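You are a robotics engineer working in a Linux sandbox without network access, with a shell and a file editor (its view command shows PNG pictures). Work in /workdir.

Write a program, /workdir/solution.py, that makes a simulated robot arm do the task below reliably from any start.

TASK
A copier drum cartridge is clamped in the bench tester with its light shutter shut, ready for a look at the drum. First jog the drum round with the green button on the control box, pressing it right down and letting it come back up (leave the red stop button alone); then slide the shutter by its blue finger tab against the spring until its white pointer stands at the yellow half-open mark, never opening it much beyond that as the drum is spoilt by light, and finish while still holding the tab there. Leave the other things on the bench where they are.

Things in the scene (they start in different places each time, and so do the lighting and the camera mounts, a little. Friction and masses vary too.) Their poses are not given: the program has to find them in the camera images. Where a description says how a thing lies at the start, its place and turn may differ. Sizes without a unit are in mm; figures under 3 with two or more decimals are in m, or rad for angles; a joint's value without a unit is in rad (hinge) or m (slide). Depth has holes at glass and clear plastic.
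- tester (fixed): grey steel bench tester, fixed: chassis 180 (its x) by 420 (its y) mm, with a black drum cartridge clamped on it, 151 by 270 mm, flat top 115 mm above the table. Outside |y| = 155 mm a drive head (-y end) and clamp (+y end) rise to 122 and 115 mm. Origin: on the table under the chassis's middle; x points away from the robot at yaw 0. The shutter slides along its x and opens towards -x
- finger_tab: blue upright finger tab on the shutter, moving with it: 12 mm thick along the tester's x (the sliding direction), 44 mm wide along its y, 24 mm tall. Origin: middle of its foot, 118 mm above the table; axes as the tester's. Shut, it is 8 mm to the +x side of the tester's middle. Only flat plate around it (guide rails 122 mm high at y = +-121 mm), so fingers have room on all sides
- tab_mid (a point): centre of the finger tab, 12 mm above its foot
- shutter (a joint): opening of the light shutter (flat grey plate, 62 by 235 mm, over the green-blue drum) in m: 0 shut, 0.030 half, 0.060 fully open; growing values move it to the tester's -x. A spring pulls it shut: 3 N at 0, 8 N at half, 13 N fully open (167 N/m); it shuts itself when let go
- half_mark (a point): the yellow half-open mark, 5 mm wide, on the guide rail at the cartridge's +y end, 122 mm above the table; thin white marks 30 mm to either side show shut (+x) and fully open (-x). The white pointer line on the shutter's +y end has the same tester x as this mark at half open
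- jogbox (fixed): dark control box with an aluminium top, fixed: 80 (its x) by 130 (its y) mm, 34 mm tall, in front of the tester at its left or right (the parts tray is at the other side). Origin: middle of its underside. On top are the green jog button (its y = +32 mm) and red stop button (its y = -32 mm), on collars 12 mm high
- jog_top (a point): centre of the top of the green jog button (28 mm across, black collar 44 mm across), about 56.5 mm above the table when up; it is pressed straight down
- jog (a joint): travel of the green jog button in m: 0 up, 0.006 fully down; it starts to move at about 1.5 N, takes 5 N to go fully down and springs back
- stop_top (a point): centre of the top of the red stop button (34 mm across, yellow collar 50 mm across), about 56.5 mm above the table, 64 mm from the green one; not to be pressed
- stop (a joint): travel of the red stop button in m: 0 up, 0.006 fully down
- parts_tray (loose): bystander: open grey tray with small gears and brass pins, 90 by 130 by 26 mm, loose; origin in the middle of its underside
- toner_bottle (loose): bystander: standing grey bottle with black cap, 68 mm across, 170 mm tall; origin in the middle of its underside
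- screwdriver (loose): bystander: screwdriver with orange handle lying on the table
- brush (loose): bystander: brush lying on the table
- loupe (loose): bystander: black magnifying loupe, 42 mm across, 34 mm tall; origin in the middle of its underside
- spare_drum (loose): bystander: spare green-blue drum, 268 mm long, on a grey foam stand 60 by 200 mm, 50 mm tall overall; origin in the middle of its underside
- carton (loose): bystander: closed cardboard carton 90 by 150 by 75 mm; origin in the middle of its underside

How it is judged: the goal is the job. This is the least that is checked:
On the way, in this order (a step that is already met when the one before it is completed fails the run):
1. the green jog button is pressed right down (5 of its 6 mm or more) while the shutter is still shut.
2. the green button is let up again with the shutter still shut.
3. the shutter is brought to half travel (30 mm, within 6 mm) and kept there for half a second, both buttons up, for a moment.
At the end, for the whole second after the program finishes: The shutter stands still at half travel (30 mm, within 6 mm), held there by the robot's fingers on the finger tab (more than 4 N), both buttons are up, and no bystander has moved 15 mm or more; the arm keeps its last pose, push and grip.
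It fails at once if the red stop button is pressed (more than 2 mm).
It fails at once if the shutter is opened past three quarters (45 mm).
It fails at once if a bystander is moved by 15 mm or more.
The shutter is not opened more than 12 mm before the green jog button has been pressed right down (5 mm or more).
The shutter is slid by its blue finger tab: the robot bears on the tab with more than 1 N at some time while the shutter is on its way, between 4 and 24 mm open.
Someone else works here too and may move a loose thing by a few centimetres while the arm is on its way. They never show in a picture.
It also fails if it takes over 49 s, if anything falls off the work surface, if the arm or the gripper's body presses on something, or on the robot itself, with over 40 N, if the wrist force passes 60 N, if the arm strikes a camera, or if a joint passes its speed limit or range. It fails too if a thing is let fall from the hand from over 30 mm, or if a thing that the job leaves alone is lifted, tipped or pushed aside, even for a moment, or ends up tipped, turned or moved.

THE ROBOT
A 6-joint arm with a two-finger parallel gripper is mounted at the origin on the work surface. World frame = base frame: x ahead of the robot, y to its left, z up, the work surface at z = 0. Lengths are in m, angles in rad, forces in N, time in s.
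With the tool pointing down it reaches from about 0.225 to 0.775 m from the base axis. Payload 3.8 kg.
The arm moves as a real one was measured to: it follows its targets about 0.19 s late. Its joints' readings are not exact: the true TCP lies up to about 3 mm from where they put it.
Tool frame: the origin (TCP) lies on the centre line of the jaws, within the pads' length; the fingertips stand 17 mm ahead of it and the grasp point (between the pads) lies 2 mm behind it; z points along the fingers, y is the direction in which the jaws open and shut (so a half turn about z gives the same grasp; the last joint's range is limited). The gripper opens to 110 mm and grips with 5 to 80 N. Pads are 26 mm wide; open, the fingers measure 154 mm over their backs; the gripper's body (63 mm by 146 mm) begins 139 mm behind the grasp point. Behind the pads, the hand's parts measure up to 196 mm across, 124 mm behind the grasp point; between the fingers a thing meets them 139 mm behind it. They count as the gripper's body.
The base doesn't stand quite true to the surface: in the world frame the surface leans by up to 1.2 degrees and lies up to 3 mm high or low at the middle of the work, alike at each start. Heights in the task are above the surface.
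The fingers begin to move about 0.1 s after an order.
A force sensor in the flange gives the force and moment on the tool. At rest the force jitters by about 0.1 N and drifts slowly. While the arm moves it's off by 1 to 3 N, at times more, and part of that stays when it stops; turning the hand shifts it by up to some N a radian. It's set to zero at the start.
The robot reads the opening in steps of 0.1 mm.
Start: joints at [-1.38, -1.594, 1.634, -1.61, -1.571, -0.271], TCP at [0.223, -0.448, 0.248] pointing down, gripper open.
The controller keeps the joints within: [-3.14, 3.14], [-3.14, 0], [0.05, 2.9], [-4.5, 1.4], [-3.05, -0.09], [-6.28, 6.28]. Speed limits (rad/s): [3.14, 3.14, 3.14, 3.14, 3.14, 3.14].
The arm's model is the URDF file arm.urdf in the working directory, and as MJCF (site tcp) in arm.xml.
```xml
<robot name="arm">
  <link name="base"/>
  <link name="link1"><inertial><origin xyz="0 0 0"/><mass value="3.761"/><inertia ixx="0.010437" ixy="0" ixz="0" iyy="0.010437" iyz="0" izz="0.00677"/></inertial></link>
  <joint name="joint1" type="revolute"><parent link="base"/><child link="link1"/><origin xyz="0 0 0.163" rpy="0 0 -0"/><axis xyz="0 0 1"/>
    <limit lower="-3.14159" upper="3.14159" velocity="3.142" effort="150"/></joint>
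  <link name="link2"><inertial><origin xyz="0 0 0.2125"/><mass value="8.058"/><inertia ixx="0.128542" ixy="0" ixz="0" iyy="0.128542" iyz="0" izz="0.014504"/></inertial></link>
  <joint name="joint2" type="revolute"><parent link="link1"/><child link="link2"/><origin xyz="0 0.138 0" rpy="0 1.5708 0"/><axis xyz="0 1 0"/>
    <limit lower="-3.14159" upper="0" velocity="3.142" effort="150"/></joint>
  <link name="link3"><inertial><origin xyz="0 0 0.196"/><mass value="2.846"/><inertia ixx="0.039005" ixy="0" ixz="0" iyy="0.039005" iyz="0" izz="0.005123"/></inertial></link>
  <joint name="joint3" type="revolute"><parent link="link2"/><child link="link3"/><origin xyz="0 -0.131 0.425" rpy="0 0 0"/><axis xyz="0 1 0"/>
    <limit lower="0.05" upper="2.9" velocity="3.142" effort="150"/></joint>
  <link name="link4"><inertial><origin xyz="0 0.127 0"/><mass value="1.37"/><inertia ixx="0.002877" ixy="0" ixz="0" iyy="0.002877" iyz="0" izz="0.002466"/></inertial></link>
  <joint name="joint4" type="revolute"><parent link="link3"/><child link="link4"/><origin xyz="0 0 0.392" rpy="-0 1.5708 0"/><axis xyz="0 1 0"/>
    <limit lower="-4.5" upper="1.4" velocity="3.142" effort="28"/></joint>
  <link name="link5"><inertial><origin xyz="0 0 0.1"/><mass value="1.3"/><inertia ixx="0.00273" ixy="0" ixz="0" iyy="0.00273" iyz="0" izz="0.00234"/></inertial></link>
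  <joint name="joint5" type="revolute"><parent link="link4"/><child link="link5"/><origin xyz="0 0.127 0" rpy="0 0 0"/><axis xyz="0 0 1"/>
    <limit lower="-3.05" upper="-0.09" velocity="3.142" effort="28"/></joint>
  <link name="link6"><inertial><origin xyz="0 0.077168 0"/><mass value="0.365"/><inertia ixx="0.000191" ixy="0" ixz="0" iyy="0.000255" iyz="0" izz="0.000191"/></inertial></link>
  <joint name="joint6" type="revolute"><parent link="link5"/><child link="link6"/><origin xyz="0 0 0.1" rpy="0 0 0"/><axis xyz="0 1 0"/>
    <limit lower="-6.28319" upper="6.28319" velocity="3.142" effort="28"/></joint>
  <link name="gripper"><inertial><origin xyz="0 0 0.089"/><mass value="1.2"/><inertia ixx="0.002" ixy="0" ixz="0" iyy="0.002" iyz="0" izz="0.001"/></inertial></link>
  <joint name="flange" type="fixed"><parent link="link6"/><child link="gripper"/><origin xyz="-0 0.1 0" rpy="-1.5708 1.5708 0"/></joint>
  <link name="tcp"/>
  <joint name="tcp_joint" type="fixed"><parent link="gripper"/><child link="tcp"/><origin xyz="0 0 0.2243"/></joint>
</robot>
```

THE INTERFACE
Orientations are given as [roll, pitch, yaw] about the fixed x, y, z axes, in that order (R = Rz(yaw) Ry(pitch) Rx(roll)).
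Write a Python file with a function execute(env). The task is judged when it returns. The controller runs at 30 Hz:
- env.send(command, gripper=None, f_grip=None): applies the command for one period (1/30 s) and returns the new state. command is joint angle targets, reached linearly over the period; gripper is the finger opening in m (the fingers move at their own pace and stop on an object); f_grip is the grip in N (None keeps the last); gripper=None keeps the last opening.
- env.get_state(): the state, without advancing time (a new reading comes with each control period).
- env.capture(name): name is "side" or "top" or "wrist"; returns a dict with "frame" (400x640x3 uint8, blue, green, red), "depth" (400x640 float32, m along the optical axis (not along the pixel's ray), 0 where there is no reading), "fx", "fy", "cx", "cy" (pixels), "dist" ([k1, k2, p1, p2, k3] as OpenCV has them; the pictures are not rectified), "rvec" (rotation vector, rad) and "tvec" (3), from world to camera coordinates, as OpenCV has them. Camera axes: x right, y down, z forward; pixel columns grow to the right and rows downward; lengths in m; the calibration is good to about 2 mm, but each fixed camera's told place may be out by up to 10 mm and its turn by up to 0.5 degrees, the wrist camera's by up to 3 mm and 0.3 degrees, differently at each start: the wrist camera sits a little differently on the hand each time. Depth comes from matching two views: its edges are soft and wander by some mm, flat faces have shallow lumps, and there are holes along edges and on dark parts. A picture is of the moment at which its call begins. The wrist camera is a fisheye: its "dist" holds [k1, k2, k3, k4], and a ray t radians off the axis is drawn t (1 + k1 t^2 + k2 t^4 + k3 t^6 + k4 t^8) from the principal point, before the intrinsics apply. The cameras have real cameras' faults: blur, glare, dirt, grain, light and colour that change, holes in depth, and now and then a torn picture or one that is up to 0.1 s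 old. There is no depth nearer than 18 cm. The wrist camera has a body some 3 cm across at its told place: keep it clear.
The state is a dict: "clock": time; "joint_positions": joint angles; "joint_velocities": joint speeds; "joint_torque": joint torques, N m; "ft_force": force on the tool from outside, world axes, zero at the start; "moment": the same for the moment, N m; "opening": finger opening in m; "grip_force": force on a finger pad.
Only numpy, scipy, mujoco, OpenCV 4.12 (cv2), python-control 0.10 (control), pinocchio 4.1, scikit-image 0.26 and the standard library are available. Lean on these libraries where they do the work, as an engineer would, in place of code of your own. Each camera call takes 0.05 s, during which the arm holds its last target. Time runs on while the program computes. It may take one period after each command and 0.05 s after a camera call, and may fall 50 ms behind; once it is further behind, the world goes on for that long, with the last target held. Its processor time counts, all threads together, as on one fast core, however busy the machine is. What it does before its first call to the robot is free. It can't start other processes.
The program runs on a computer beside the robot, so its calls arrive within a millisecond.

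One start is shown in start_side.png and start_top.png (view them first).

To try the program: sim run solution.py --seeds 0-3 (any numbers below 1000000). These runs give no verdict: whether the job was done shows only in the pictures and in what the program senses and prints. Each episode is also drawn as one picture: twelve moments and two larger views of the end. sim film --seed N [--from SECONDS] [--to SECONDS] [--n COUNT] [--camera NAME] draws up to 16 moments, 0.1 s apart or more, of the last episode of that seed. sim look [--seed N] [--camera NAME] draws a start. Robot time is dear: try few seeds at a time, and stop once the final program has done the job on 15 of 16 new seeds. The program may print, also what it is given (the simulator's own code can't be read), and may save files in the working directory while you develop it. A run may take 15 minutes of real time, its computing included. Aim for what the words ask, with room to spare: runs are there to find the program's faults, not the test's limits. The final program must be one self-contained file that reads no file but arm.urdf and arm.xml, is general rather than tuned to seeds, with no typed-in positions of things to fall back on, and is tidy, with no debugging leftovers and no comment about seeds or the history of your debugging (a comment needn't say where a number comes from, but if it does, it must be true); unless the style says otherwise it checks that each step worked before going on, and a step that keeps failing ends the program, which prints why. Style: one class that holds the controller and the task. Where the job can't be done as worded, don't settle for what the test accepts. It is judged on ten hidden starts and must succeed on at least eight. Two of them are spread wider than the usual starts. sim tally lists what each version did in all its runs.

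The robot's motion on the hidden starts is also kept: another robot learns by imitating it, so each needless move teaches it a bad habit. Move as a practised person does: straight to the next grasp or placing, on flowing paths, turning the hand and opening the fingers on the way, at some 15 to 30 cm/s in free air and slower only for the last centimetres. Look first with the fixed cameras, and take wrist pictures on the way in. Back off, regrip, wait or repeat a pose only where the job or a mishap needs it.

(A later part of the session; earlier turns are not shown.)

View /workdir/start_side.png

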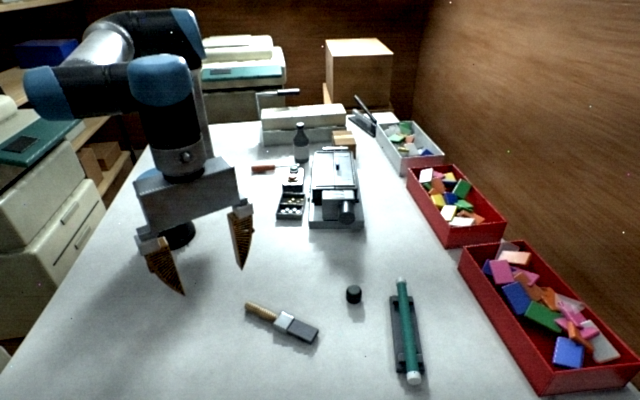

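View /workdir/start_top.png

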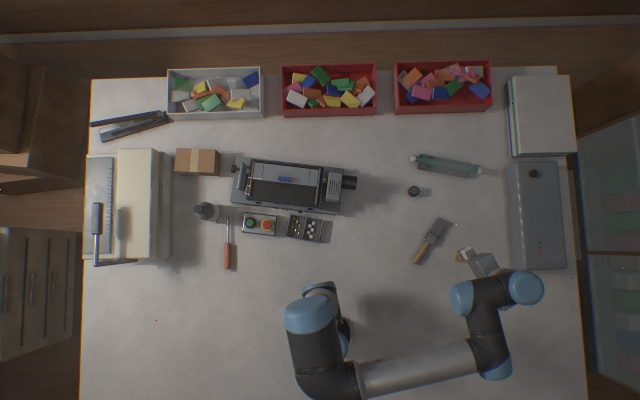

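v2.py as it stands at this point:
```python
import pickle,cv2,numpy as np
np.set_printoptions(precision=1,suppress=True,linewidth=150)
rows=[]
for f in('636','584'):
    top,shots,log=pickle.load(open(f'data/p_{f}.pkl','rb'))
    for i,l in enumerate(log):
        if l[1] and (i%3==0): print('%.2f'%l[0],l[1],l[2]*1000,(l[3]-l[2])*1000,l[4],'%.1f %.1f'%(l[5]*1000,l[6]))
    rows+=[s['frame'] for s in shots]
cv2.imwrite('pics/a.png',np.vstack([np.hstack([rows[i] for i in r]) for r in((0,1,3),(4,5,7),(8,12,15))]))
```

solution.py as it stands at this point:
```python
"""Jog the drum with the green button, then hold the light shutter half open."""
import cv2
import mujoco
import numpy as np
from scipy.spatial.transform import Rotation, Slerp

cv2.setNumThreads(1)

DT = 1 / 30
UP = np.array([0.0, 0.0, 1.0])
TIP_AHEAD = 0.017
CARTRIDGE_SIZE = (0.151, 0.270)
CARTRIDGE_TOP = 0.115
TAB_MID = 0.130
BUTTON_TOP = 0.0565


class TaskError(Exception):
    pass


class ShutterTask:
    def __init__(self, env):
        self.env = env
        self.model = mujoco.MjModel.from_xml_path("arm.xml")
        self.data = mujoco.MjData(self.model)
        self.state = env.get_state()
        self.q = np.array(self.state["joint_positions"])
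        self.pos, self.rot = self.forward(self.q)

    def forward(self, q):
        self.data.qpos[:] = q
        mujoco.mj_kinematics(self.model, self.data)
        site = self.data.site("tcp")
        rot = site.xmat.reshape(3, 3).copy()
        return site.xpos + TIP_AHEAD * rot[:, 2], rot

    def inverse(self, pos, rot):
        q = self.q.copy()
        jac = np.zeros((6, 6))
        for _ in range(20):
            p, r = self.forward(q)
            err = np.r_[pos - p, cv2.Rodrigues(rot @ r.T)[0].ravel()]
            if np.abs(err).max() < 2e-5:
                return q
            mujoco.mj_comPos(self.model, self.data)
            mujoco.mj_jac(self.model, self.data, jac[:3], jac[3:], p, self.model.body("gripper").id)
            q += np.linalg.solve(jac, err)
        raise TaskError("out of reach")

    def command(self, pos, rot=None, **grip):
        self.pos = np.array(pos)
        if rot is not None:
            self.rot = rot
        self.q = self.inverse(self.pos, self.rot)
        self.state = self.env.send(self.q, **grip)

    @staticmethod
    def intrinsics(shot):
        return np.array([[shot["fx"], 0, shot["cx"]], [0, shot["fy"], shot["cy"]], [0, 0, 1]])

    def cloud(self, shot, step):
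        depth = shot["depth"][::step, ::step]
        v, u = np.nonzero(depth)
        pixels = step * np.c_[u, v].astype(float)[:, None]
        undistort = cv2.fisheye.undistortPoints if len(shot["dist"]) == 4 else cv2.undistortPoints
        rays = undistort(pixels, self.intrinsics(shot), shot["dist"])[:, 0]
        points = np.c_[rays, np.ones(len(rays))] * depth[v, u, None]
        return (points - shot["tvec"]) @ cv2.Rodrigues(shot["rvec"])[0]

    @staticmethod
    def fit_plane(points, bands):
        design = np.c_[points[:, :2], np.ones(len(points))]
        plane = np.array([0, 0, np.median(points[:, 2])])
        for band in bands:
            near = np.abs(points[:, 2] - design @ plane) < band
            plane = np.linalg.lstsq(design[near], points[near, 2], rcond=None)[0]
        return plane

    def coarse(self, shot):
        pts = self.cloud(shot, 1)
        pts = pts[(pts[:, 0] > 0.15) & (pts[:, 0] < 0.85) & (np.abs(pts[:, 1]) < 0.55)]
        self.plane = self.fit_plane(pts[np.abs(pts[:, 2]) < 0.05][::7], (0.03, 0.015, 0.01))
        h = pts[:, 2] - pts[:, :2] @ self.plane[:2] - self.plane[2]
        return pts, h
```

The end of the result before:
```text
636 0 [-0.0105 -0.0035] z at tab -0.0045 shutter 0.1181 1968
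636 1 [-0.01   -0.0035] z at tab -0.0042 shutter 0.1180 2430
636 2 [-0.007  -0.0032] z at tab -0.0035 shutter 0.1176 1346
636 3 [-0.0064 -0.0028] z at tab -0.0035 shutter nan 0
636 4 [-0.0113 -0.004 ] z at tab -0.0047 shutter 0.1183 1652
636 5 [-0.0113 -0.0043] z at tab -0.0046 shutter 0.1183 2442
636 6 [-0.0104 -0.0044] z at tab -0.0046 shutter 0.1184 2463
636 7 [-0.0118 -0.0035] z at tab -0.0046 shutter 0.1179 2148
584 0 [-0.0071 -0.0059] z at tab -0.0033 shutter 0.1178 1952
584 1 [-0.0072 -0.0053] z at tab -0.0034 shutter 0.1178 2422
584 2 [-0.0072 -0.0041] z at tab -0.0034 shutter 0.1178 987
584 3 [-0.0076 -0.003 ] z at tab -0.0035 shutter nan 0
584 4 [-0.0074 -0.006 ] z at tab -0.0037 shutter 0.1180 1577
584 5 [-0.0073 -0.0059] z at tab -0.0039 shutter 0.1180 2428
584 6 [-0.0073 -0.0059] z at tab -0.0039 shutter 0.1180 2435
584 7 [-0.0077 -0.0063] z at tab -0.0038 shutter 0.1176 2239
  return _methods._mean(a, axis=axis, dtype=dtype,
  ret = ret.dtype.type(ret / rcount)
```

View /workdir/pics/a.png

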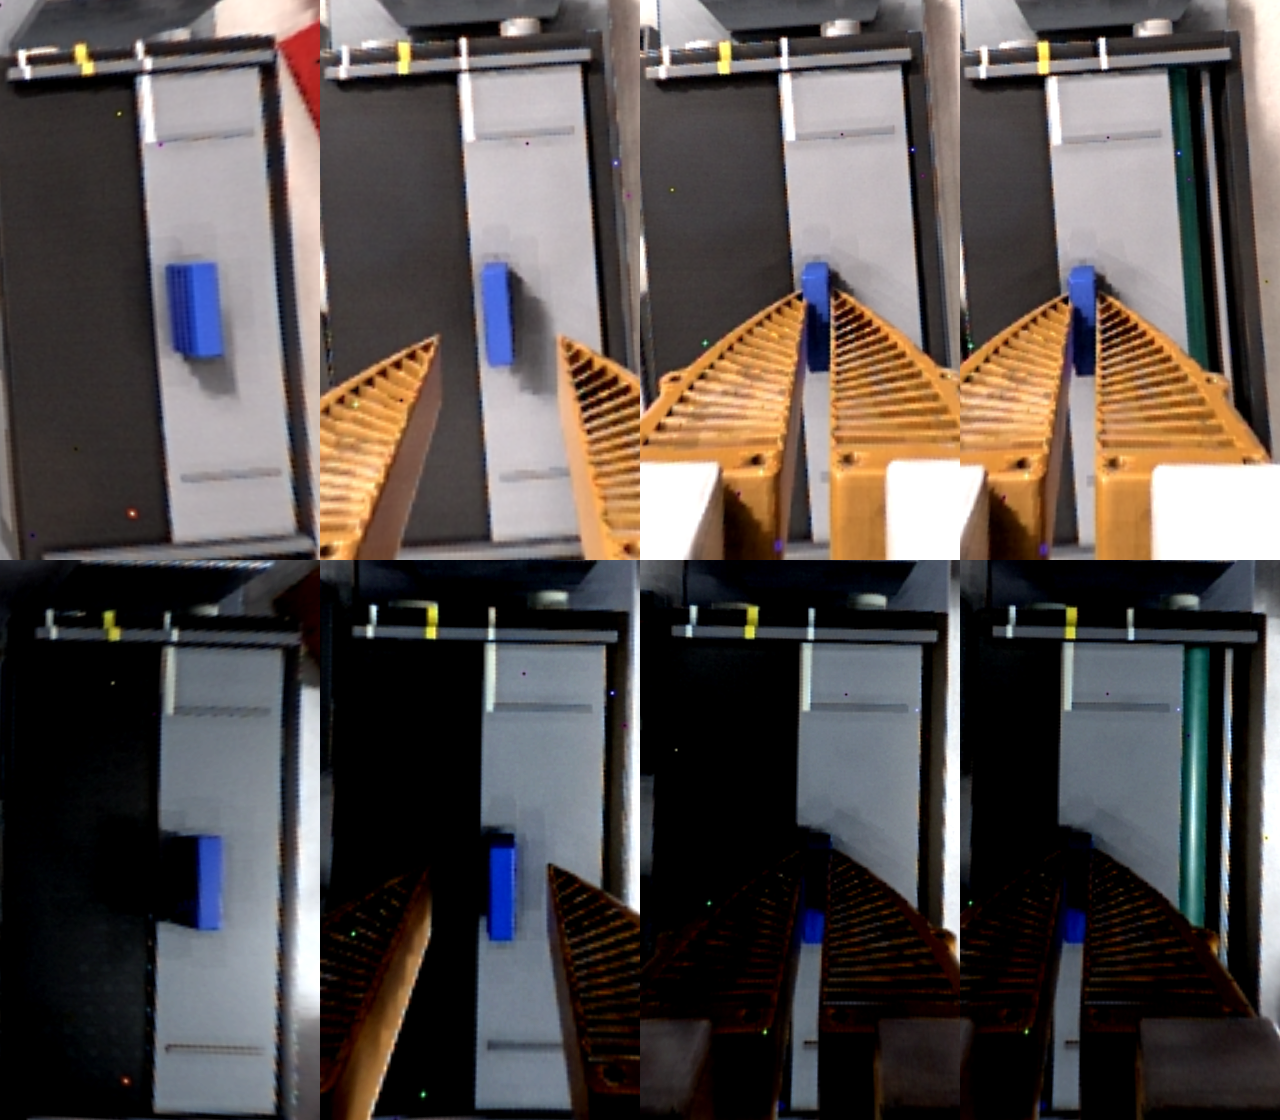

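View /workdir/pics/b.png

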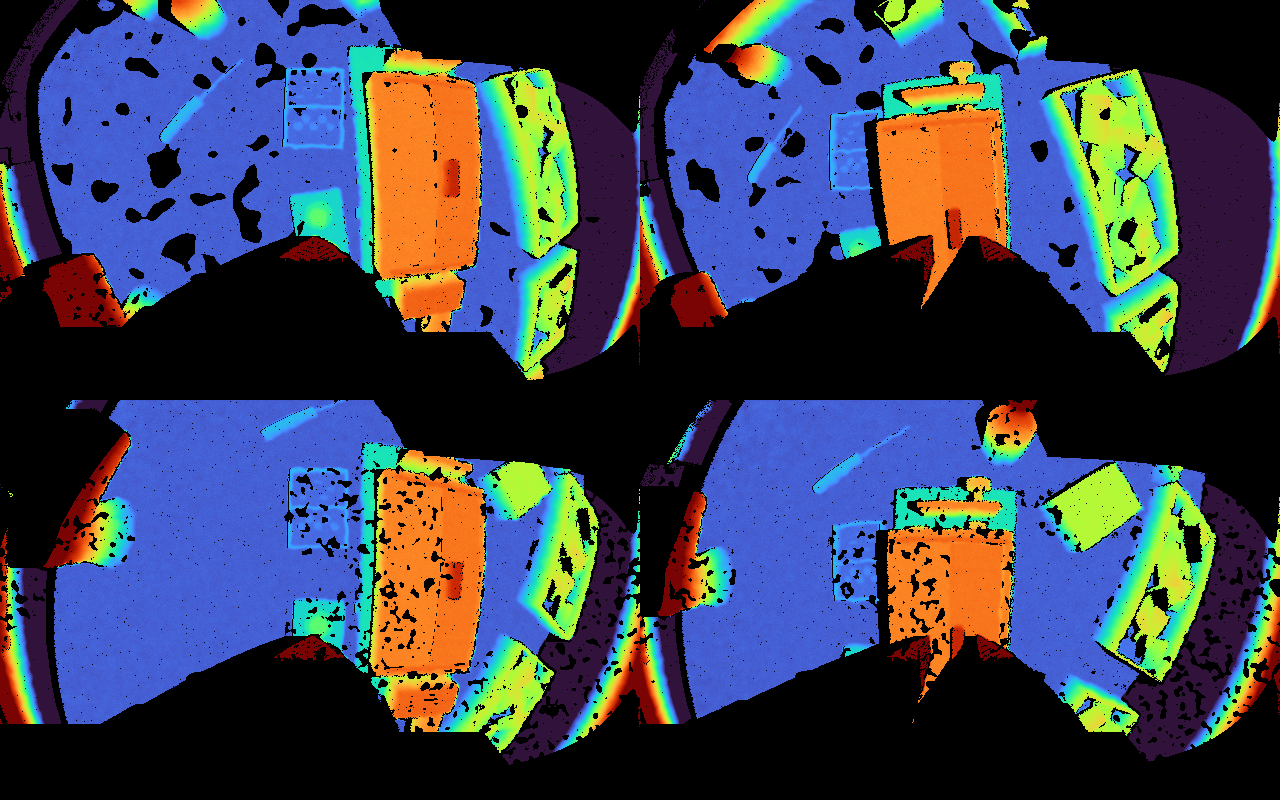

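```bash
cd /workdir; cp solution.py old0.py; cat > solution.py <<'E'
"""Jog the drum with the green button, then hold the light shutter half open.

A fixed camera gives the rough places of the tester and the button, and wrist
pictures taken on the way refine them. The button is pressed by feel with shut
fingers. The tab is pinched and slid until the pointer is seen at the mark.

Units are m, rad, N and s. The hand always points down, its jaws along the
tester's x and its camera on the side of the marks. The hand's position is that
of the point between the fingertips.
"""
import cv2
import mujoco
import numpy as np
from scipy import ndimage, stats

cv2.setNumThreads(1)

UP = np.array([0.0, 0.0, 1.0])
BLUE, GREEN, RED = range(3)
PERIOD = 1 / 30
CAMERA_TIME = 0.05
TRIES = 3

# The things; heights are above the bench.
TIP_AHEAD = 0.017
BUTTON_TOP = 0.0565
BUTTON_RADIUS = 0.014
BUTTON_TRAVEL = 0.006
BUTTON_PRELOAD = 1.5
BUTTON_RATE = 3.5 / BUTTON_TRAVEL
BUTTON_SPACING = 0.064
SHUTTER_TOP = 0.118
TAB_TOP = 0.142
TAB_SIZE = np.array([0.012, 0.044])
TAB_SHUT_X = 0.008
RAIL_TOP = 0.122
RAIL_Y = 0.121
HALF_TRAVEL = 0.030
EDGE_TO_TAB = 0.012      # from the shutter's front edge to the middle of the tab
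EDGE_TO_POINTER = 0.002  # and to the middle of the pointer line

# The motion.
CRUISE = 0.27
SPEED_UP = 0.7
SLOW_DOWN = 0.25
TOUCH_SPEED = 0.020
CREEP_SPEED = 0.004
TRAVEL_HEIGHT = 0.21     # over the tallest thing on the bench
HOP_HEIGHT = 0.19
PINCH_HEIGHT = SHUTTER_TOP + 0.007
PINCH_OPENING = 0.038
GRIP = 20.0
PRESS_FORCE = 7.5
BUMP_FORCE = 10.0
POINTER_TOLERANCE = 0.002


def heading(yaw):
    """Axes of a level frame turned by yaw, as columns."""
    return cv2.Rodrigues(yaw * UP)[0]


def wrap(angle):
    return (angle + np.pi) % (2 * np.pi) - np.pi


def ease(t):
    t = np.clip(t, 0.0, 1.0)
    return t * t * (3 - 2 * t)


def bend(a, corner, b):
    """Points of a curve from a to b that rounds off the corner."""
    t = np.linspace(0, 1, 30)[:, None]
    return (1 - t) ** 2 * a + 2 * t * (1 - t) * corner + t ** 2 * b


def tint(image, channel):
    """How far a colour channel stands out from the others, in light or shade."""
    others = np.delete(image, channel, axis=2).max(axis=2)
    return (image[..., channel] - others) / (image.max(axis=2) + 20)


def blob(score, least):
    """Filled mask of the patch round the best score, or None if that is under least."""
    smooth = cv2.GaussianBlur(score, (0, 0), 2)
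    peak = np.unravel_index(smooth.argmax(), smooth.shape)
    if smooth[peak] < least:
        return None
    labels, _ = ndimage.label(ndimage.binary_opening(score > 0.45 * smooth[peak]))
    return ndimage.binary_fill_holes(labels == labels[peak]) if labels[peak] else None


class ShutterTask:
    """The arm's controller and the task."""

    # Tool axes in the tester's frame: fingers down, jaws along x, camera at +y.
    HAND = np.array([[0.0, -1.0, 0.0], [-1.0, 0.0, 0.0], [0.0, 0.0, -1.0]])

    def __init__(self, env):
        self.env = env
        self.model = mujoco.MjModel.from_xml_path("arm.xml")
        self.data = mujoco.MjData(self.model)
        self.templates = {yaw: self.tester_template(yaw) for yaw in np.radians(np.arange(-75, 76, 2.5))}
        self.state = env.get_state()

        # The pose last commanded.
        self.q = np.array(self.state["joint_positions"])
        self.pos, rot = self.forward(self.q)
        self.hand_yaw = np.arctan2(-rot[1, 1], -rot[0, 1])

        # What is known of the scene.
        self.bench = np.zeros(3)  # the surface z = a x + b y + c
        self.tester_yaw = 0.0
        self.place = {}           # middle of the top of "button" and of the shut "tab"
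        self.sightings = {"button": [], "tab": []}
        self.yaw_readings = []

    # ---------------------------------------------------------------- the task

    def run(self):
        self.attempt(self.survey, "the tester and its green button were not found")
        self.attempt(self.jog_drum, "the green button could not be pressed right down")
        self.attempt(self.pinch_tab, "the finger tab could not be gripped")
        self.open_shutter()

    @staticmethod
    def attempt(step, complaint):
        for number in range(TRIES):
            if step(number):
                return
            print(f"try {number + 1} of {TRIES}: {complaint}")
        raise RuntimeError(complaint)

    def survey(self, number):
        """Rough places of the tab and the button; the last try is with the side camera."""
        shot = self.env.capture("top" if number < TRIES - 1 else "side")
        points = self.cloud(shot, 1)
        points = points[(np.abs(points[:, 0] - 0.5) < 0.35) & (np.abs(points[:, 1]) < 0.55)]
        return self.fit_bench(points[::5]) and self.find_tester(points) and self.find_buttons(shot)

    def jog_drum(self, number):
        if number:
            self.back_off("button", TRAVEL_HEIGHT)
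        if not self.approach("button", 0.008, TRAVEL_HEIGHT, (0.20, 0.13, 0.06), 0.0, TOUCH_SPEED):
            return False
        return self.press()

    def pinch_tab(self, number):
        """Let the button up by leaving for the tab, and shut the fingers on the tab."""
        if number:
            self.back_off("tab", HOP_HEIGHT, PINCH_OPENING)
        if not self.approach("tab", PINCH_HEIGHT - TAB_TOP, HOP_HEIGHT, (0.07, 0.02), PINCH_OPENING, 0.0):
            return False
        for opening in np.linspace(PINCH_OPENING, 0.0, 12):
            self.command(self.pos, opening)
        for _ in range(15):
            if self.holds_tab():
                return True
            self.command(self.pos)
        return False

    def open_shutter(self):
        """Slide the pointer to the mark, see that it is there, and keep holding."""
        self.wait(2 * PERIOD)
        gap = self.read_gap()
        if gap is None or abs(gap - HALF_TRAVEL) > 0.008:
            gap = HALF_TRAVEL
        # The grip may have drawn the arm off its target: go by where the hand really is.
        gap += (self.pos - self.tip()) @ heading(self.tester_yaw)[:, 0]
        for _ in range(TRIES):
            self.slide(gap)
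            self.wait(0.35)
            if not self.holds_tab():
                raise RuntimeError("the tab slipped from the fingers")
            gap = self.read_gap()
            if gap is None or abs(gap) > 0.010:
                raise RuntimeError("the pointer was not seen near the yellow mark")
            if abs(gap) < POINTER_TOLERANCE:
                self.wait(0.4)
                print(f"done: holding the tab, pointer {1000 * abs(gap):.1f} mm from the mark")
                return
        raise RuntimeError("the pointer would not settle at the yellow mark")

    # ----------------------------------------------------------------- motions

    def approach(self, name, above, height, looks, opening, end_speed):
        """Arch over to a point above a thing, turning the hand and setting the fingers.

        Wrist pictures, taken with the lengths of path in looks still to go, steer
        the end of the path. The hand does not come down on a thing that the wrist
        camera has not seen. False if it is not seen, or if the fingers bump.
        """
        planned = self.place[name].copy()
        path, run = self.arch(planned + above * UP, height)
        length = run[-1]
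        looks = [togo for togo in looks if togo < length] or [length]
        stop_short = looks[-1] + 0.01

        # Turn the way that asks least of the last joint, as the first one swings.
        start_yaw, planned_yaw = self.hand_yaw, self.tester_yaw
        swing = np.arctan2(planned[1], planned[0]) - np.arctan2(self.pos[1], self.pos[0])
        turn = swing + wrap(planned_yaw - start_yaw - swing)

        done, speed, step = 0.0, 0.0, PERIOD
        shift = np.zeros((2, 4))  # twice smoothed change of the goal: x, y, z, yaw
        free_force = None
        while done < length:
            seen = bool(self.sightings[name])
            end, last_speed = (length, end_speed) if seen else (max(length - stop_short, 0.0), 0.0)
            if done >= end:
                if not self.stand_and_look(name):
                    return False
                speed = 0.0
                continue
            # The targets on either side of a picture make up for its pause.
            look = bool(looks) and length - done < looks[0]
            step += look * CAMERA_TIME / 2
            speed = min(speed + SPEED_UP * step, CRUISE, np.sqrt(last_speed ** 2 + 2 * SLOW_DOWN * (end - done)))
            done = min(done + speed * step, end)
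            shift[0] += 0.35 * (np.r_[self.place[name] - planned, self.tester_yaw - planned_yaw] - shift[0])
            shift[1] += 0.35 * (shift[0] - shift[1])
            self.hand_yaw = start_yaw + turn * ease(done / (0.8 * length)) + shift[1, 3]
            point = np.array([np.interp(done, run, axis) for axis in path.T])
            clear = self.tip()[2] > self.place["button"][2] + 0.02
            self.command(point + shift[1, :3], opening if clear else None)
            step = PERIOD + look * CAMERA_TIME / 2
            if look:
                looks.pop(0)
                self.look()

            if length - done < 0.05:
                free_force = self.lift_force() if free_force is None else free_force
                if self.lift_force() - free_force > BUMP_FORCE:
                    return False
        return True

    def arch(self, goal, height):
        """A path up from here, across at a height and down to the goal, and its running length."""
        over_goal = self.on_bench(goal, height)
        over_start = np.r_[self.pos[:2], max(self.pos[2], over_goal[2])]
        across = over_goal - over_start
        leg = across * min(0.5, 0.12 / max(np.linalg.norm(across), 1e-6))
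        rise = min(0.03, over_start[2] - self.pos[2])
        path = np.vstack([self.pos,
                          bend(self.pos + rise * UP, over_start, over_start + leg),
                          bend(over_goal - leg, over_goal, goal + 0.025 * UP),
                          goal])
        return path, np.r_[0.0, np.cumsum(np.linalg.norm(np.diff(path, axis=0), axis=1))]

    def press(self):
        """Feel down to the button and on to its stop. True if it gave way, then bottomed."""
        readings = []
        bottom = None
        while self.pos[2] > self.place["button"][2] - BUTTON_TRAVEL - 0.008:
            # The arm follows late, so the target creeps once it is where the stop should be.
            speed = TOUCH_SPEED
            if bottom is not None:
                speed = np.clip((self.pos[2] - bottom) / (2 * PERIOD), CREEP_SPEED, TOUCH_SPEED)
            self.command(self.pos - speed * PERIOD * UP)
            readings.append(self.lift_force())
            force = np.mean(readings[-2:]) - np.median(readings[:6])
            pad_force = 2 * self.state["grip_force"]
            if bottom is None and (pad_force > 1.0 or force > 3.0):
                sunk = np.clip((max(force, pad_force) - BUTTON_PRELOAD) / BUTTON_RATE, 0.0, 0.002)
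                bottom = self.tip()[2] + sunk - BUTTON_TRAVEL
            if force > PRESS_FORCE:
                self.wait(0.1)
                return self.tip()[2] < bottom + 0.002
        return False

    def slide(self, distance):
        """Move the tab along the bench towards the tester's -x."""
        along = -heading(self.tester_yaw)[:, 0]
        along[2] = self.bench[:2] @ along[:2]
        self.move(self.pos + distance * along, 0.3 + abs(distance) / 0.05)

    def back_off(self, name, height, opening=None):
        """After a miss, rise and look for the thing afresh."""
        self.command(self.pos, opening)
        if opening is not None:
            self.wait(0.3)
        self.move(self.on_bench(self.pos, height), 0.9)
        self.sightings[name].clear()
        self.stand_and_look(name)

    def stand_and_look(self, name):
        for _ in range(TRIES):
            self.wait(0.2)
            self.look()
            if self.sightings[name]:
                return True
        return False

    def move(self, goal, duration):
        start = self.pos
        for t in np.linspace(0, 1, int(duration / PERIOD) + 1)[1:]:
            self.command(start + ease(t) * (goal - start))

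    def wait(self, duration):
        for _ in range(round(duration / PERIOD)):
            self.command(self.pos)

    # ----------------------------------------------------------------- the arm

    def command(self, pos, opening=None):
        """Send the fingertips to pos, at the hand's yaw, for one period."""
        self.pos = pos
        self.q = self.inverse(pos, heading(self.hand_yaw) @ self.HAND)
        self.state = self.env.send(self.q, gripper=opening, f_grip=GRIP)

    def forward(self, q):
        self.data.qpos[:] = q
        mujoco.mj_kinematics(self.model, self.data)
        site = self.data.site("tcp")
        rot = site.xmat.reshape(3, 3).copy()
        return site.xpos + TIP_AHEAD * rot[:, 2], rot

    def jacobian(self, point):
        """Of a point carried by the hand, at the pose last given to forward."""
        jac = np.zeros((6, 6))
        mujoco.mj_comPos(self.model, self.data)
        mujoco.mj_jac(self.model, self.data, jac[:3], jac[3:], point, self.model.body("gripper").id)
        return jac

    def inverse(self, pos, rot):
        q = self.q.copy()
        low, high = self.model.jnt_range.T
        for _ in range(20):
            now_pos, now_rot = self.forward(q)
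            error = np.r_[pos - now_pos, cv2.Rodrigues(rot @ now_rot.T)[0].ravel()]
            if np.abs(error).max() < 2e-5:
                return q
            q = np.clip(q + np.linalg.solve(self.jacobian(now_pos), error), low, high)
        raise RuntimeError(f"the point {np.round(pos, 3)} is out of reach")

    def tip(self):
        return self.forward(self.state["joint_positions"])[0]

    def lift_force(self):
        return self.state["ft_force"][2]

    def holds_tab(self):
        return abs(self.state["opening"] - TAB_SIZE[0]) < 0.004 and self.state["grip_force"] > GRIP / 2

    # --------------------------------------------------------- camera geometry

    @staticmethod
    def intrinsics(shot):
        return np.array([[shot["fx"], 0, shot["cx"]], [0, shot["fy"], shot["cy"]], [0, 0, 1]])

    def cloud(self, shot, stride):
        """World points of the depth picture."""
        depth = shot["depth"][::stride, ::stride]
        v, u = np.nonzero(depth)
        if not len(v):
            return np.empty((0, 3))
        lens = cv2.fisheye if len(shot["dist"]) == 4 else cv2
        pixels = stride * np.c_[u, v].astype(float)[:, None]
        rays = lens.undistortPoints(pixels, self.intrinsics(shot), shot["dist"])[:, 0]
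        points = np.c_[rays, np.ones(len(rays))] * depth[v, u, None]
        return (points - shot["tvec"]) @ cv2.Rodrigues(shot["rvec"])[0]

    def plan_view(self, shot, origin, height, xs, ys):
        """The picture laid on a plane at a height, and the world point of each cell.

        Rows are xs and columns ys, along the tester's axes from origin.
        """
        axes = heading(self.tester_yaw)
        grid = self.on_bench(origin + xs[:, None, None] * axes[:, 0] + ys[:, None] * axes[:, 1], height)
        lens = cv2.fisheye if len(shot["dist"]) == 4 else cv2
        pixels = lens.projectPoints(grid.reshape(-1, 1, 3), shot["rvec"], shot["tvec"],
                                    self.intrinsics(shot), shot["dist"])[0]
        pixels = pixels.reshape(len(xs), len(ys), 2).astype(np.float32)
        return cv2.remap(shot["frame"].astype(np.float32), pixels, None, cv2.INTER_LINEAR), grid

    def on_bench(self, points, height):
        """The points, moved up or down to a height above the bench."""
        points = np.array(points)
        points[..., 2] = points[..., :2] @ self.bench[:2] + self.bench[2] + height
        return points

    def fit_bench(self, points):
        points = points[np.abs(points[:, 2]) < 0.045]
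        if len(points) < 300:
            return False
        design = np.c_[points[:, :2], np.ones(len(points))]
        plane = np.array([0.0, 0.0, np.median(points[:, 2])])
        for band in (0.015, 0.008, 0.005):
            near = np.abs(points[:, 2] - design @ plane) < band
            plane = np.linalg.lstsq(design[near], points[near, 2], rcond=None)[0]
        if near.sum() < 200 or np.hypot(*plane[:2]) > 0.05:
            return False
        self.bench = plane
        return True

    # ----------------------------------------------------------- fixed cameras

    CELL = 0.005

    def tester_template(self, yaw):
        """+1 where a tester at this yaw stands tall, -1 in the low ground round it."""
        cells = np.mgrid[-50:51, -50:51] * self.CELL
        x, y = np.tensordot(heading(yaw)[:2, :2].T, cells, 1)
        cartridge = (np.abs(x) < 0.075) & (np.abs(y) < 0.135)
        flanks = (np.abs(np.abs(x) - 0.10) < 0.02) & (np.abs(y) < 0.18)
        ends = (np.abs(x) < 0.08) & (np.abs(np.abs(y) - 0.147) < 0.008)
        return (cartridge.astype(np.float32) - flanks - ends) / np.float32(cartridge.sum())

    def find_tester(self, points):
        """Match the cartridge's flat top in a map of heights."""
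        heights = points[:, 2] - self.on_bench(points, 0.0)[:, 2]
        corner = points[:, :2].min(axis=0)
        cells = tuple(np.round((points[:, :2] - corner) / self.CELL).astype(int).T)
        tall, count = np.zeros((2, cells[0].max() + 1, cells[1].max() + 1), np.float32)
        np.add.at(tall, cells, np.where(np.abs(heights - SHUTTER_TOP) < 0.03, 1, -1))
        np.add.at(count, cells, 1)
        tall = cv2.blur(tall, (2, 2), anchor=(0, 0)) + cv2.blur(tall, (2, 2), anchor=(1, 1))
        count = cv2.blur(count, (2, 2), anchor=(0, 0)) + cv2.blur(count, (2, 2), anchor=(1, 1))
        tall /= np.maximum(count, 1e-3)
        scores = np.array([cv2.filter2D(tall, -1, template, borderType=cv2.BORDER_CONSTANT)
                           for template in self.templates.values()])
        best, *cell = np.unravel_index(scores.argmax(), scores.shape)
        self.tester_yaw = list(self.templates)[best]
        middle = np.r_[corner + self.CELL * np.array(cell), 0.0]
        self.place["tab"] = self.on_bench(middle + TAB_SHUT_X * heading(self.tester_yaw)[:, 0], TAB_TOP)
        return scores.max() > 0.8

    def find_buttons(self, shot):
        """Find a green spot in front of the tester with a red spot to its right."""
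        cell = 0.002
        view, grid = self.plan_view(shot, self.place["tab"], BUTTON_TOP,
                                    np.arange(-0.33, -0.10, cell), np.arange(-0.32, 0.32, cell))
        view *= view.mean() / np.maximum(np.median(view, axis=(0, 1)), 1)
        green, red = (cv2.GaussianBlur(tint(view, colour), (0, 0), 3).clip(0) for colour in (GREEN, RED))
        offsets = [heading(turn)[:2, 1] * BUTTON_SPACING / cell for turn in np.radians(np.arange(-40, 41, 8))]
        red_beside = np.max([ndimage.shift(red, offset, order=0) for offset in offsets], axis=0)
        score = green * np.sqrt(red_beside)
        best = np.unravel_index(score.argmax(), score.shape)
        self.place["button"] = grid[best]
        return green[best] > 0.05 and red_beside[best] > 0.08

    # ------------------------------------------------------------ wrist camera

    def look(self):
        """Take a wrist picture and improve the places of the button and the tab."""
        shot = self.env.capture("wrist")
        points = self.cloud(shot, 5)
        if not self.fit_bench(points[np.linalg.norm(points[:, :2] - self.pos[:2], axis=1) < 0.35]):
            return
        self.record("button", self.see_button(shot))
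        tab = self.see_tab(shot)
        self.record("tab", tab)
        edge = None if tab is None else self.see_edge(shot, tab)
        if edge is not None:
            self.yaw_readings.append(self.tester_yaw - np.arctan(edge.slope))
            self.tester_yaw = np.median(self.yaw_readings[-3:])

    def record(self, name, point):
        """Merge a sighting with the earlier ones, leaving out any that disagrees.

        A picture may be old, so it counts for little along the way the hand moves.
        """
        if point is None:
            return
        spread = 0.001 + 0.015 * np.linalg.norm((point - self.tip())[:2])
        smear = 0.04 * self.jacobian(point)[:3] @ self.state["joint_velocities"]
        self.sightings[name].append((point, np.linalg.inv(spread ** 2 * np.eye(3) + np.outer(smear, smear))))
        kept = list(self.sightings[name])
        while True:
            mean = np.linalg.solve(sum(w for _, w in kept), sum(w @ p for p, w in kept))
            misfit = [(p - mean) @ w @ (p - mean) for p, w in kept]
            if len(kept) < 3 or max(misfit) < 9:
                break
            kept.pop(np.argmax(misfit))
        self.place[name] = mean

    def see_button(self, shot):
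        """Middle of the green button's top, if the whole disc is in view."""
        span = np.arange(-0.05, 0.05, 0.001)
        view, grid = self.plan_view(shot, self.place["button"], BUTTON_TOP - 0.002, span, span)
        mask = blob(tint(view, GREEN), 0.12)
        if mask is None:
            return None
        radii = 2 * np.sqrt(np.linalg.eigvalsh(np.cov(grid[mask][:, :2].T)))
        if radii[0] < 0.8 * BUTTON_RADIUS or radii[1] > 1.4 * BUTTON_RADIUS:
            return None
        return self.on_bench(grid[mask].mean(axis=0), BUTTON_TOP)

    def see_tab(self, shot):
        """Middle of the tab's top, from its far edges: the near sides may show or be in shade."""
        view, grid = self.plan_view(shot, self.place["tab"], TAB_TOP,
                                    np.arange(-0.05, 0.05, 0.001), np.arange(-0.07, 0.07, 0.001))
        mask = blob(tint(view, BLUE), 0.2)
        if mask is None:
            return None
        axes = heading(self.tester_yaw)[:, :2]
        low, high = np.percentile(grid[mask] @ axes, (1, 99), axis=0)
        if np.any(high - low < TAB_SIZE - 0.004) or np.any(high - low > TAB_SIZE + 0.03):
            return None
        camera = -shot["tvec"] @ cv2.Rodrigues(shot["rvec"])[0] @ axes
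        middle = np.where(camera < (low + high) / 2, high - TAB_SIZE / 2, low + TAB_SIZE / 2)
        return self.on_bench(axes @ middle, TAB_TOP)

    def see_edge(self, shot, tab):
        """The shutter's front edge between the tab and the marks, as a line x(y) from tab."""
        xs, ys = np.arange(-0.015, 0.015, 0.0005) - EDGE_TO_TAB, np.arange(0.034, 0.108, 0.002)
        view, _ = self.plan_view(shot, tab, SHUTTER_TOP, xs, ys)
        rise = ndimage.gaussian_filter1d(np.sqrt(view.mean(axis=2)), 2, axis=0, order=1).clip(1e-6)
        rise *= np.abs(xs[:, None] - xs[rise.argmax(axis=0)]) < 0.002
        edge = xs @ rise / rise.sum(axis=0)
        line = stats.siegelslopes(edge, ys)
        straight = np.abs(edge - line.intercept - line.slope * ys) < 0.001
        return line if straight.mean() > 0.7 and abs(line.slope) < 0.2 else None

    def read_gap(self):
        """How far the pointer has still to go to the yellow mark, or None if that can't be seen."""
        for _ in range(TRIES):
            shot = self.env.capture("wrist")
            tip = self.tip()
            edge = self.see_edge(shot, tip)
            xs = np.arange(-0.012, 0.012, 0.0005) - EDGE_TO_TAB + EDGE_TO_POINTER - HALF_TRAVEL
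            view, grid = self.plan_view(shot, self.place["tab"], RAIL_TOP, xs, RAIL_Y + np.arange(-0.008, 0.012, 0.0005))
            mask = blob((view[..., 1:].min(axis=2) - view[..., BLUE]) / (view.max() + 20), 0.1)
            if edge is not None and mask is not None:
                x, y, _ = (grid[mask].mean(axis=0) - tip) @ heading(self.tester_yaw)
                return edge.intercept + edge.slope * y + EDGE_TO_POINTER - x
            self.wait(0.1)
        return None


def execute(env):
    try:
        ShutterTask(env).run()
    except RuntimeError as reason:
        print(f"stopped: {reason}")
E
cat > off1.py <<'E'
import pickle,time,numpy as np,cv2
from solution import *
np.set_printoptions(precision=4,suppress=True)
class E:
    def __init__(s,d): s.d=d
    def get_state(s): return s.d['state']
    def capture(s,n): return s.d[n]
if __name__=='__main__':
  for k in range(8):
    d=pickle.load(open(f'data/s{k}.pkl','rb'))
    for n in(0,2):
        t=ShutterTask(E(d));t0=time.process_time();ok=t.survey(n)
        print(k,n,ok,'%.3f'%(time.process_time()-t0),'%.1f'%np.degrees(t.tester_yaw),t.place, (t.place['button']-t.place['tab'])@heading(t.tester_yaw) if ok else '')
  for f in('636','584'):
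    top,shots,log=pickle.load(open(f'data/p_{f}.pkl','rb'))
    d['top']=top;t=ShutterTask(E(d));t.survey(0);print(t.place,t.tester_yaw)
    for i,s in enumerate(shots):
        d['wrist']=s;t.pos=t.place['button' if i<4 else 'tab']
        if i<6:
            t0=time.process_time();t.look();dt=time.process_time()-t0;tab=t.see_tab(s)
            print(i,'%.3f'%dt,t.see_button(s),tab,np.degrees(t.yaw_readings[-1:]),t.see_edge(s,tab) if tab is not None else '')
        if i>=5:
            tt=t.tip;t.tip=lambda:log[-1][3] if i==7 else t.place['tab'];print('gap',t.read_gap());t.tip=tt
E
python3 off1.py
```

```text
0 0 True 0.504 -22.5 {'tab': array([0.6424, 0.0519, 0.1484]), 'button': array([0.4679, 0.0593, 0.0647])} [-0.164  -0.06   -0.0837]
0 2 True 0.502 -20.0 {'tab': array([0.6325, 0.0623, 0.1313]), 'button': array([0.4642, 0.0384, 0.0486])} [-0.15   -0.08   -0.0827]
1 0 True 0.491 25.0 {'tab': array([0.5923, 0.1784, 0.1376]), 'button': array([0.4765, 0.034 , 0.0529])} [-0.166  -0.082  -0.0847]
1 2 True 0.488 25.0 {'tab': array([0.6323, 0.1084, 0.1304]), 'button': array([0.4818, 0.0051, 0.0473])} [-0.18  -0.03  -0.083]
2 0 True 0.475 0.0 {'tab': array([ 0.693 , -0.0249,  0.1372]), 'button': array([ 0.529 , -0.0989,  0.0531])} [-0.164  -0.074  -0.0841]
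2 2 True 0.476 0.0 {'tab': array([ 0.698 , -0.09  ,  0.1455]), 'button': array([ 0.53  , -0.118 ,  0.0605])} [-0.168 -0.028 -0.085]
3 0 True 0.476 -12.5 {'tab': array([ 0.6128, -0.0717,  0.1456]), 'button': array([ 0.4378, -0.1128,  0.0627])} [-0.162  -0.078  -0.0829]
3 2 True 0.481 -15.0 {'tab': array([ 0.6177, -0.0521,  0.1293]), 'button': array([ 0.4449, -0.1176,  0.0457])} [-0.15   -0.108  -0.0836]
4 0 True 0.476 0.0 {'tab': array([ 0.638 , -0.015 ,  0.1311]), 'button': array([ 0.488 , -0.093 ,  0.0471])} [-0.15   -0.078  -0.0839]
4 2 True 0.491 0.0 {'tab': array([ 0.653 , -0.085 ,  0.1351]), 'button': array([ 0.489 , -0.111 ,  0.0519])} [-0.164  -0.026  -0.0832]
5 0 True 0.500 0.0 {'tab': array([0.633 , 0.13  , 0.1331]), 'button': array([0.461 , 0.256 , 0.0488])} [-0.172   0.126  -0.0843]
5 2 True 0.489 0.0 {'tab': array([0.628 , 0.065 , 0.1443]), 'button': array([0.454, 0.237, 0.06 ])} [-0.174   0.172  -0.0844]
6 0 True 0.492 0.0 {'tab': array([0.593 , 0.045 , 0.1485]), 'button': array([0.437 , 0.179 , 0.0627])} [-0.156   0.134  -0.0859]
6 2 True 0.485 0.0 {'tab': array([0.603 , 0.05  , 0.1393]), 'button': array([0.445 , 0.178 , 0.0539])} [-0.158   0.128  -0.0854]
7 0 True 0.467 7.5 {'tab': array([0.668 , 0.0811, 0.1422]), 'button': array([ 0.513 , -0.014 ,  0.0577])} [-0.166  -0.074  -0.0845]
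7 2 True 0.475 15.0 {'tab': array([0.6827, 0.0221, 0.1391]), 'button': array([ 0.5064, -0.0231,  0.0553])} [-0.182   0.002  -0.0838]
{'tab': array([0.6424, 0.0519, 0.1481]), 'button': array([0.4679, 0.0593, 0.0645])} -0.39269908169872414
0 0.009 [0.4673 0.0559 0.0541] [0.6435 0.0493 0.138 ] [-20.6395] SiegelslopesResult(slope=np.float64(-0.001000640525065943), intercept=np.float64(-0.012446613552816777))
1 0.009 [0.4677 0.0559 0.0544] [0.6436 0.0498 0.1384] [-20.6085] SiegelslopesResult(slope=np.float64(-0.0006473444741020068), intercept=np.float64(-0.012558661361791519))
2 0.008 None [0.6428 0.0513 0.1387] [-20.5192] SiegelslopesResult(slope=np.float64(-0.0023625188292215405), intercept=np.float64(-0.011712690674098226))
3 0.008 None [0.6426 0.0514 0.1386] [-20.3796] SiegelslopesResult(slope=np.float64(-0.0032120969365255457), intercept=np.float64(-0.011523889107292453))
4 0.008 [0.4692 0.0574 0.0538] [0.6435 0.0505 0.1374] [-20.6251] SiegelslopesResult(slope=np.float64(0.004634979312386961), intercept=np.float64(-0.012041308541867754))
5 0.008 [0.4692 0.0579 0.0539] [0.6435 0.0505 0.1375] [-20.597] SiegelslopesResult(slope=np.float64(3.261317416325281e-06), intercept=np.float64(-0.0118414933910389))
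gap 0.027375533081108128
gap 0.027538293440037505
gap 0.0015229950038835385
{'tab': array([0.5923, 0.1784, 0.1376]), 'button': array([0.4765, 0.0339, 0.0528])} 0.4363323129985824
0 0.009 [0.4864 0.0192 0.0551] [0.6008 0.1625 0.1392] [24.3684] SiegelslopesResult(slope=np.float64(0.005151436981569472), intercept=np.float64(-0.012236836172579346))
1 0.008 [0.4864 0.0193 0.0549] [0.601  0.162  0.1391] [24.5327] SiegelslopesResult(slope=np.float64(-0.0006039346234148488), intercept=np.float64(-0.011934723178325224))
2 0.009 None [0.5995 0.1614 0.1392] [24.7549] SiegelslopesResult(slope=np.float64(-0.0011912331713655902), intercept=np.float64(-0.010850150337767575))
3 0.008 None [0.5992 0.1612 0.1391] [24.8366] SiegelslopesResult(slope=np.float64(-0.0014625716683454057), intercept=np.float64(-0.0105480469217942))
4 0.009 None [0.6001 0.1645 0.1383] [24.6446] SiegelslopesResult(slope=np.float64(0.0008818675216792811), intercept=np.float64(-0.011142134032270837))
5 0.007 None None [24.6446] 
gap 0.02777698355444215
gap 0.026062627231082495
gap -0.0026807980045916724
```

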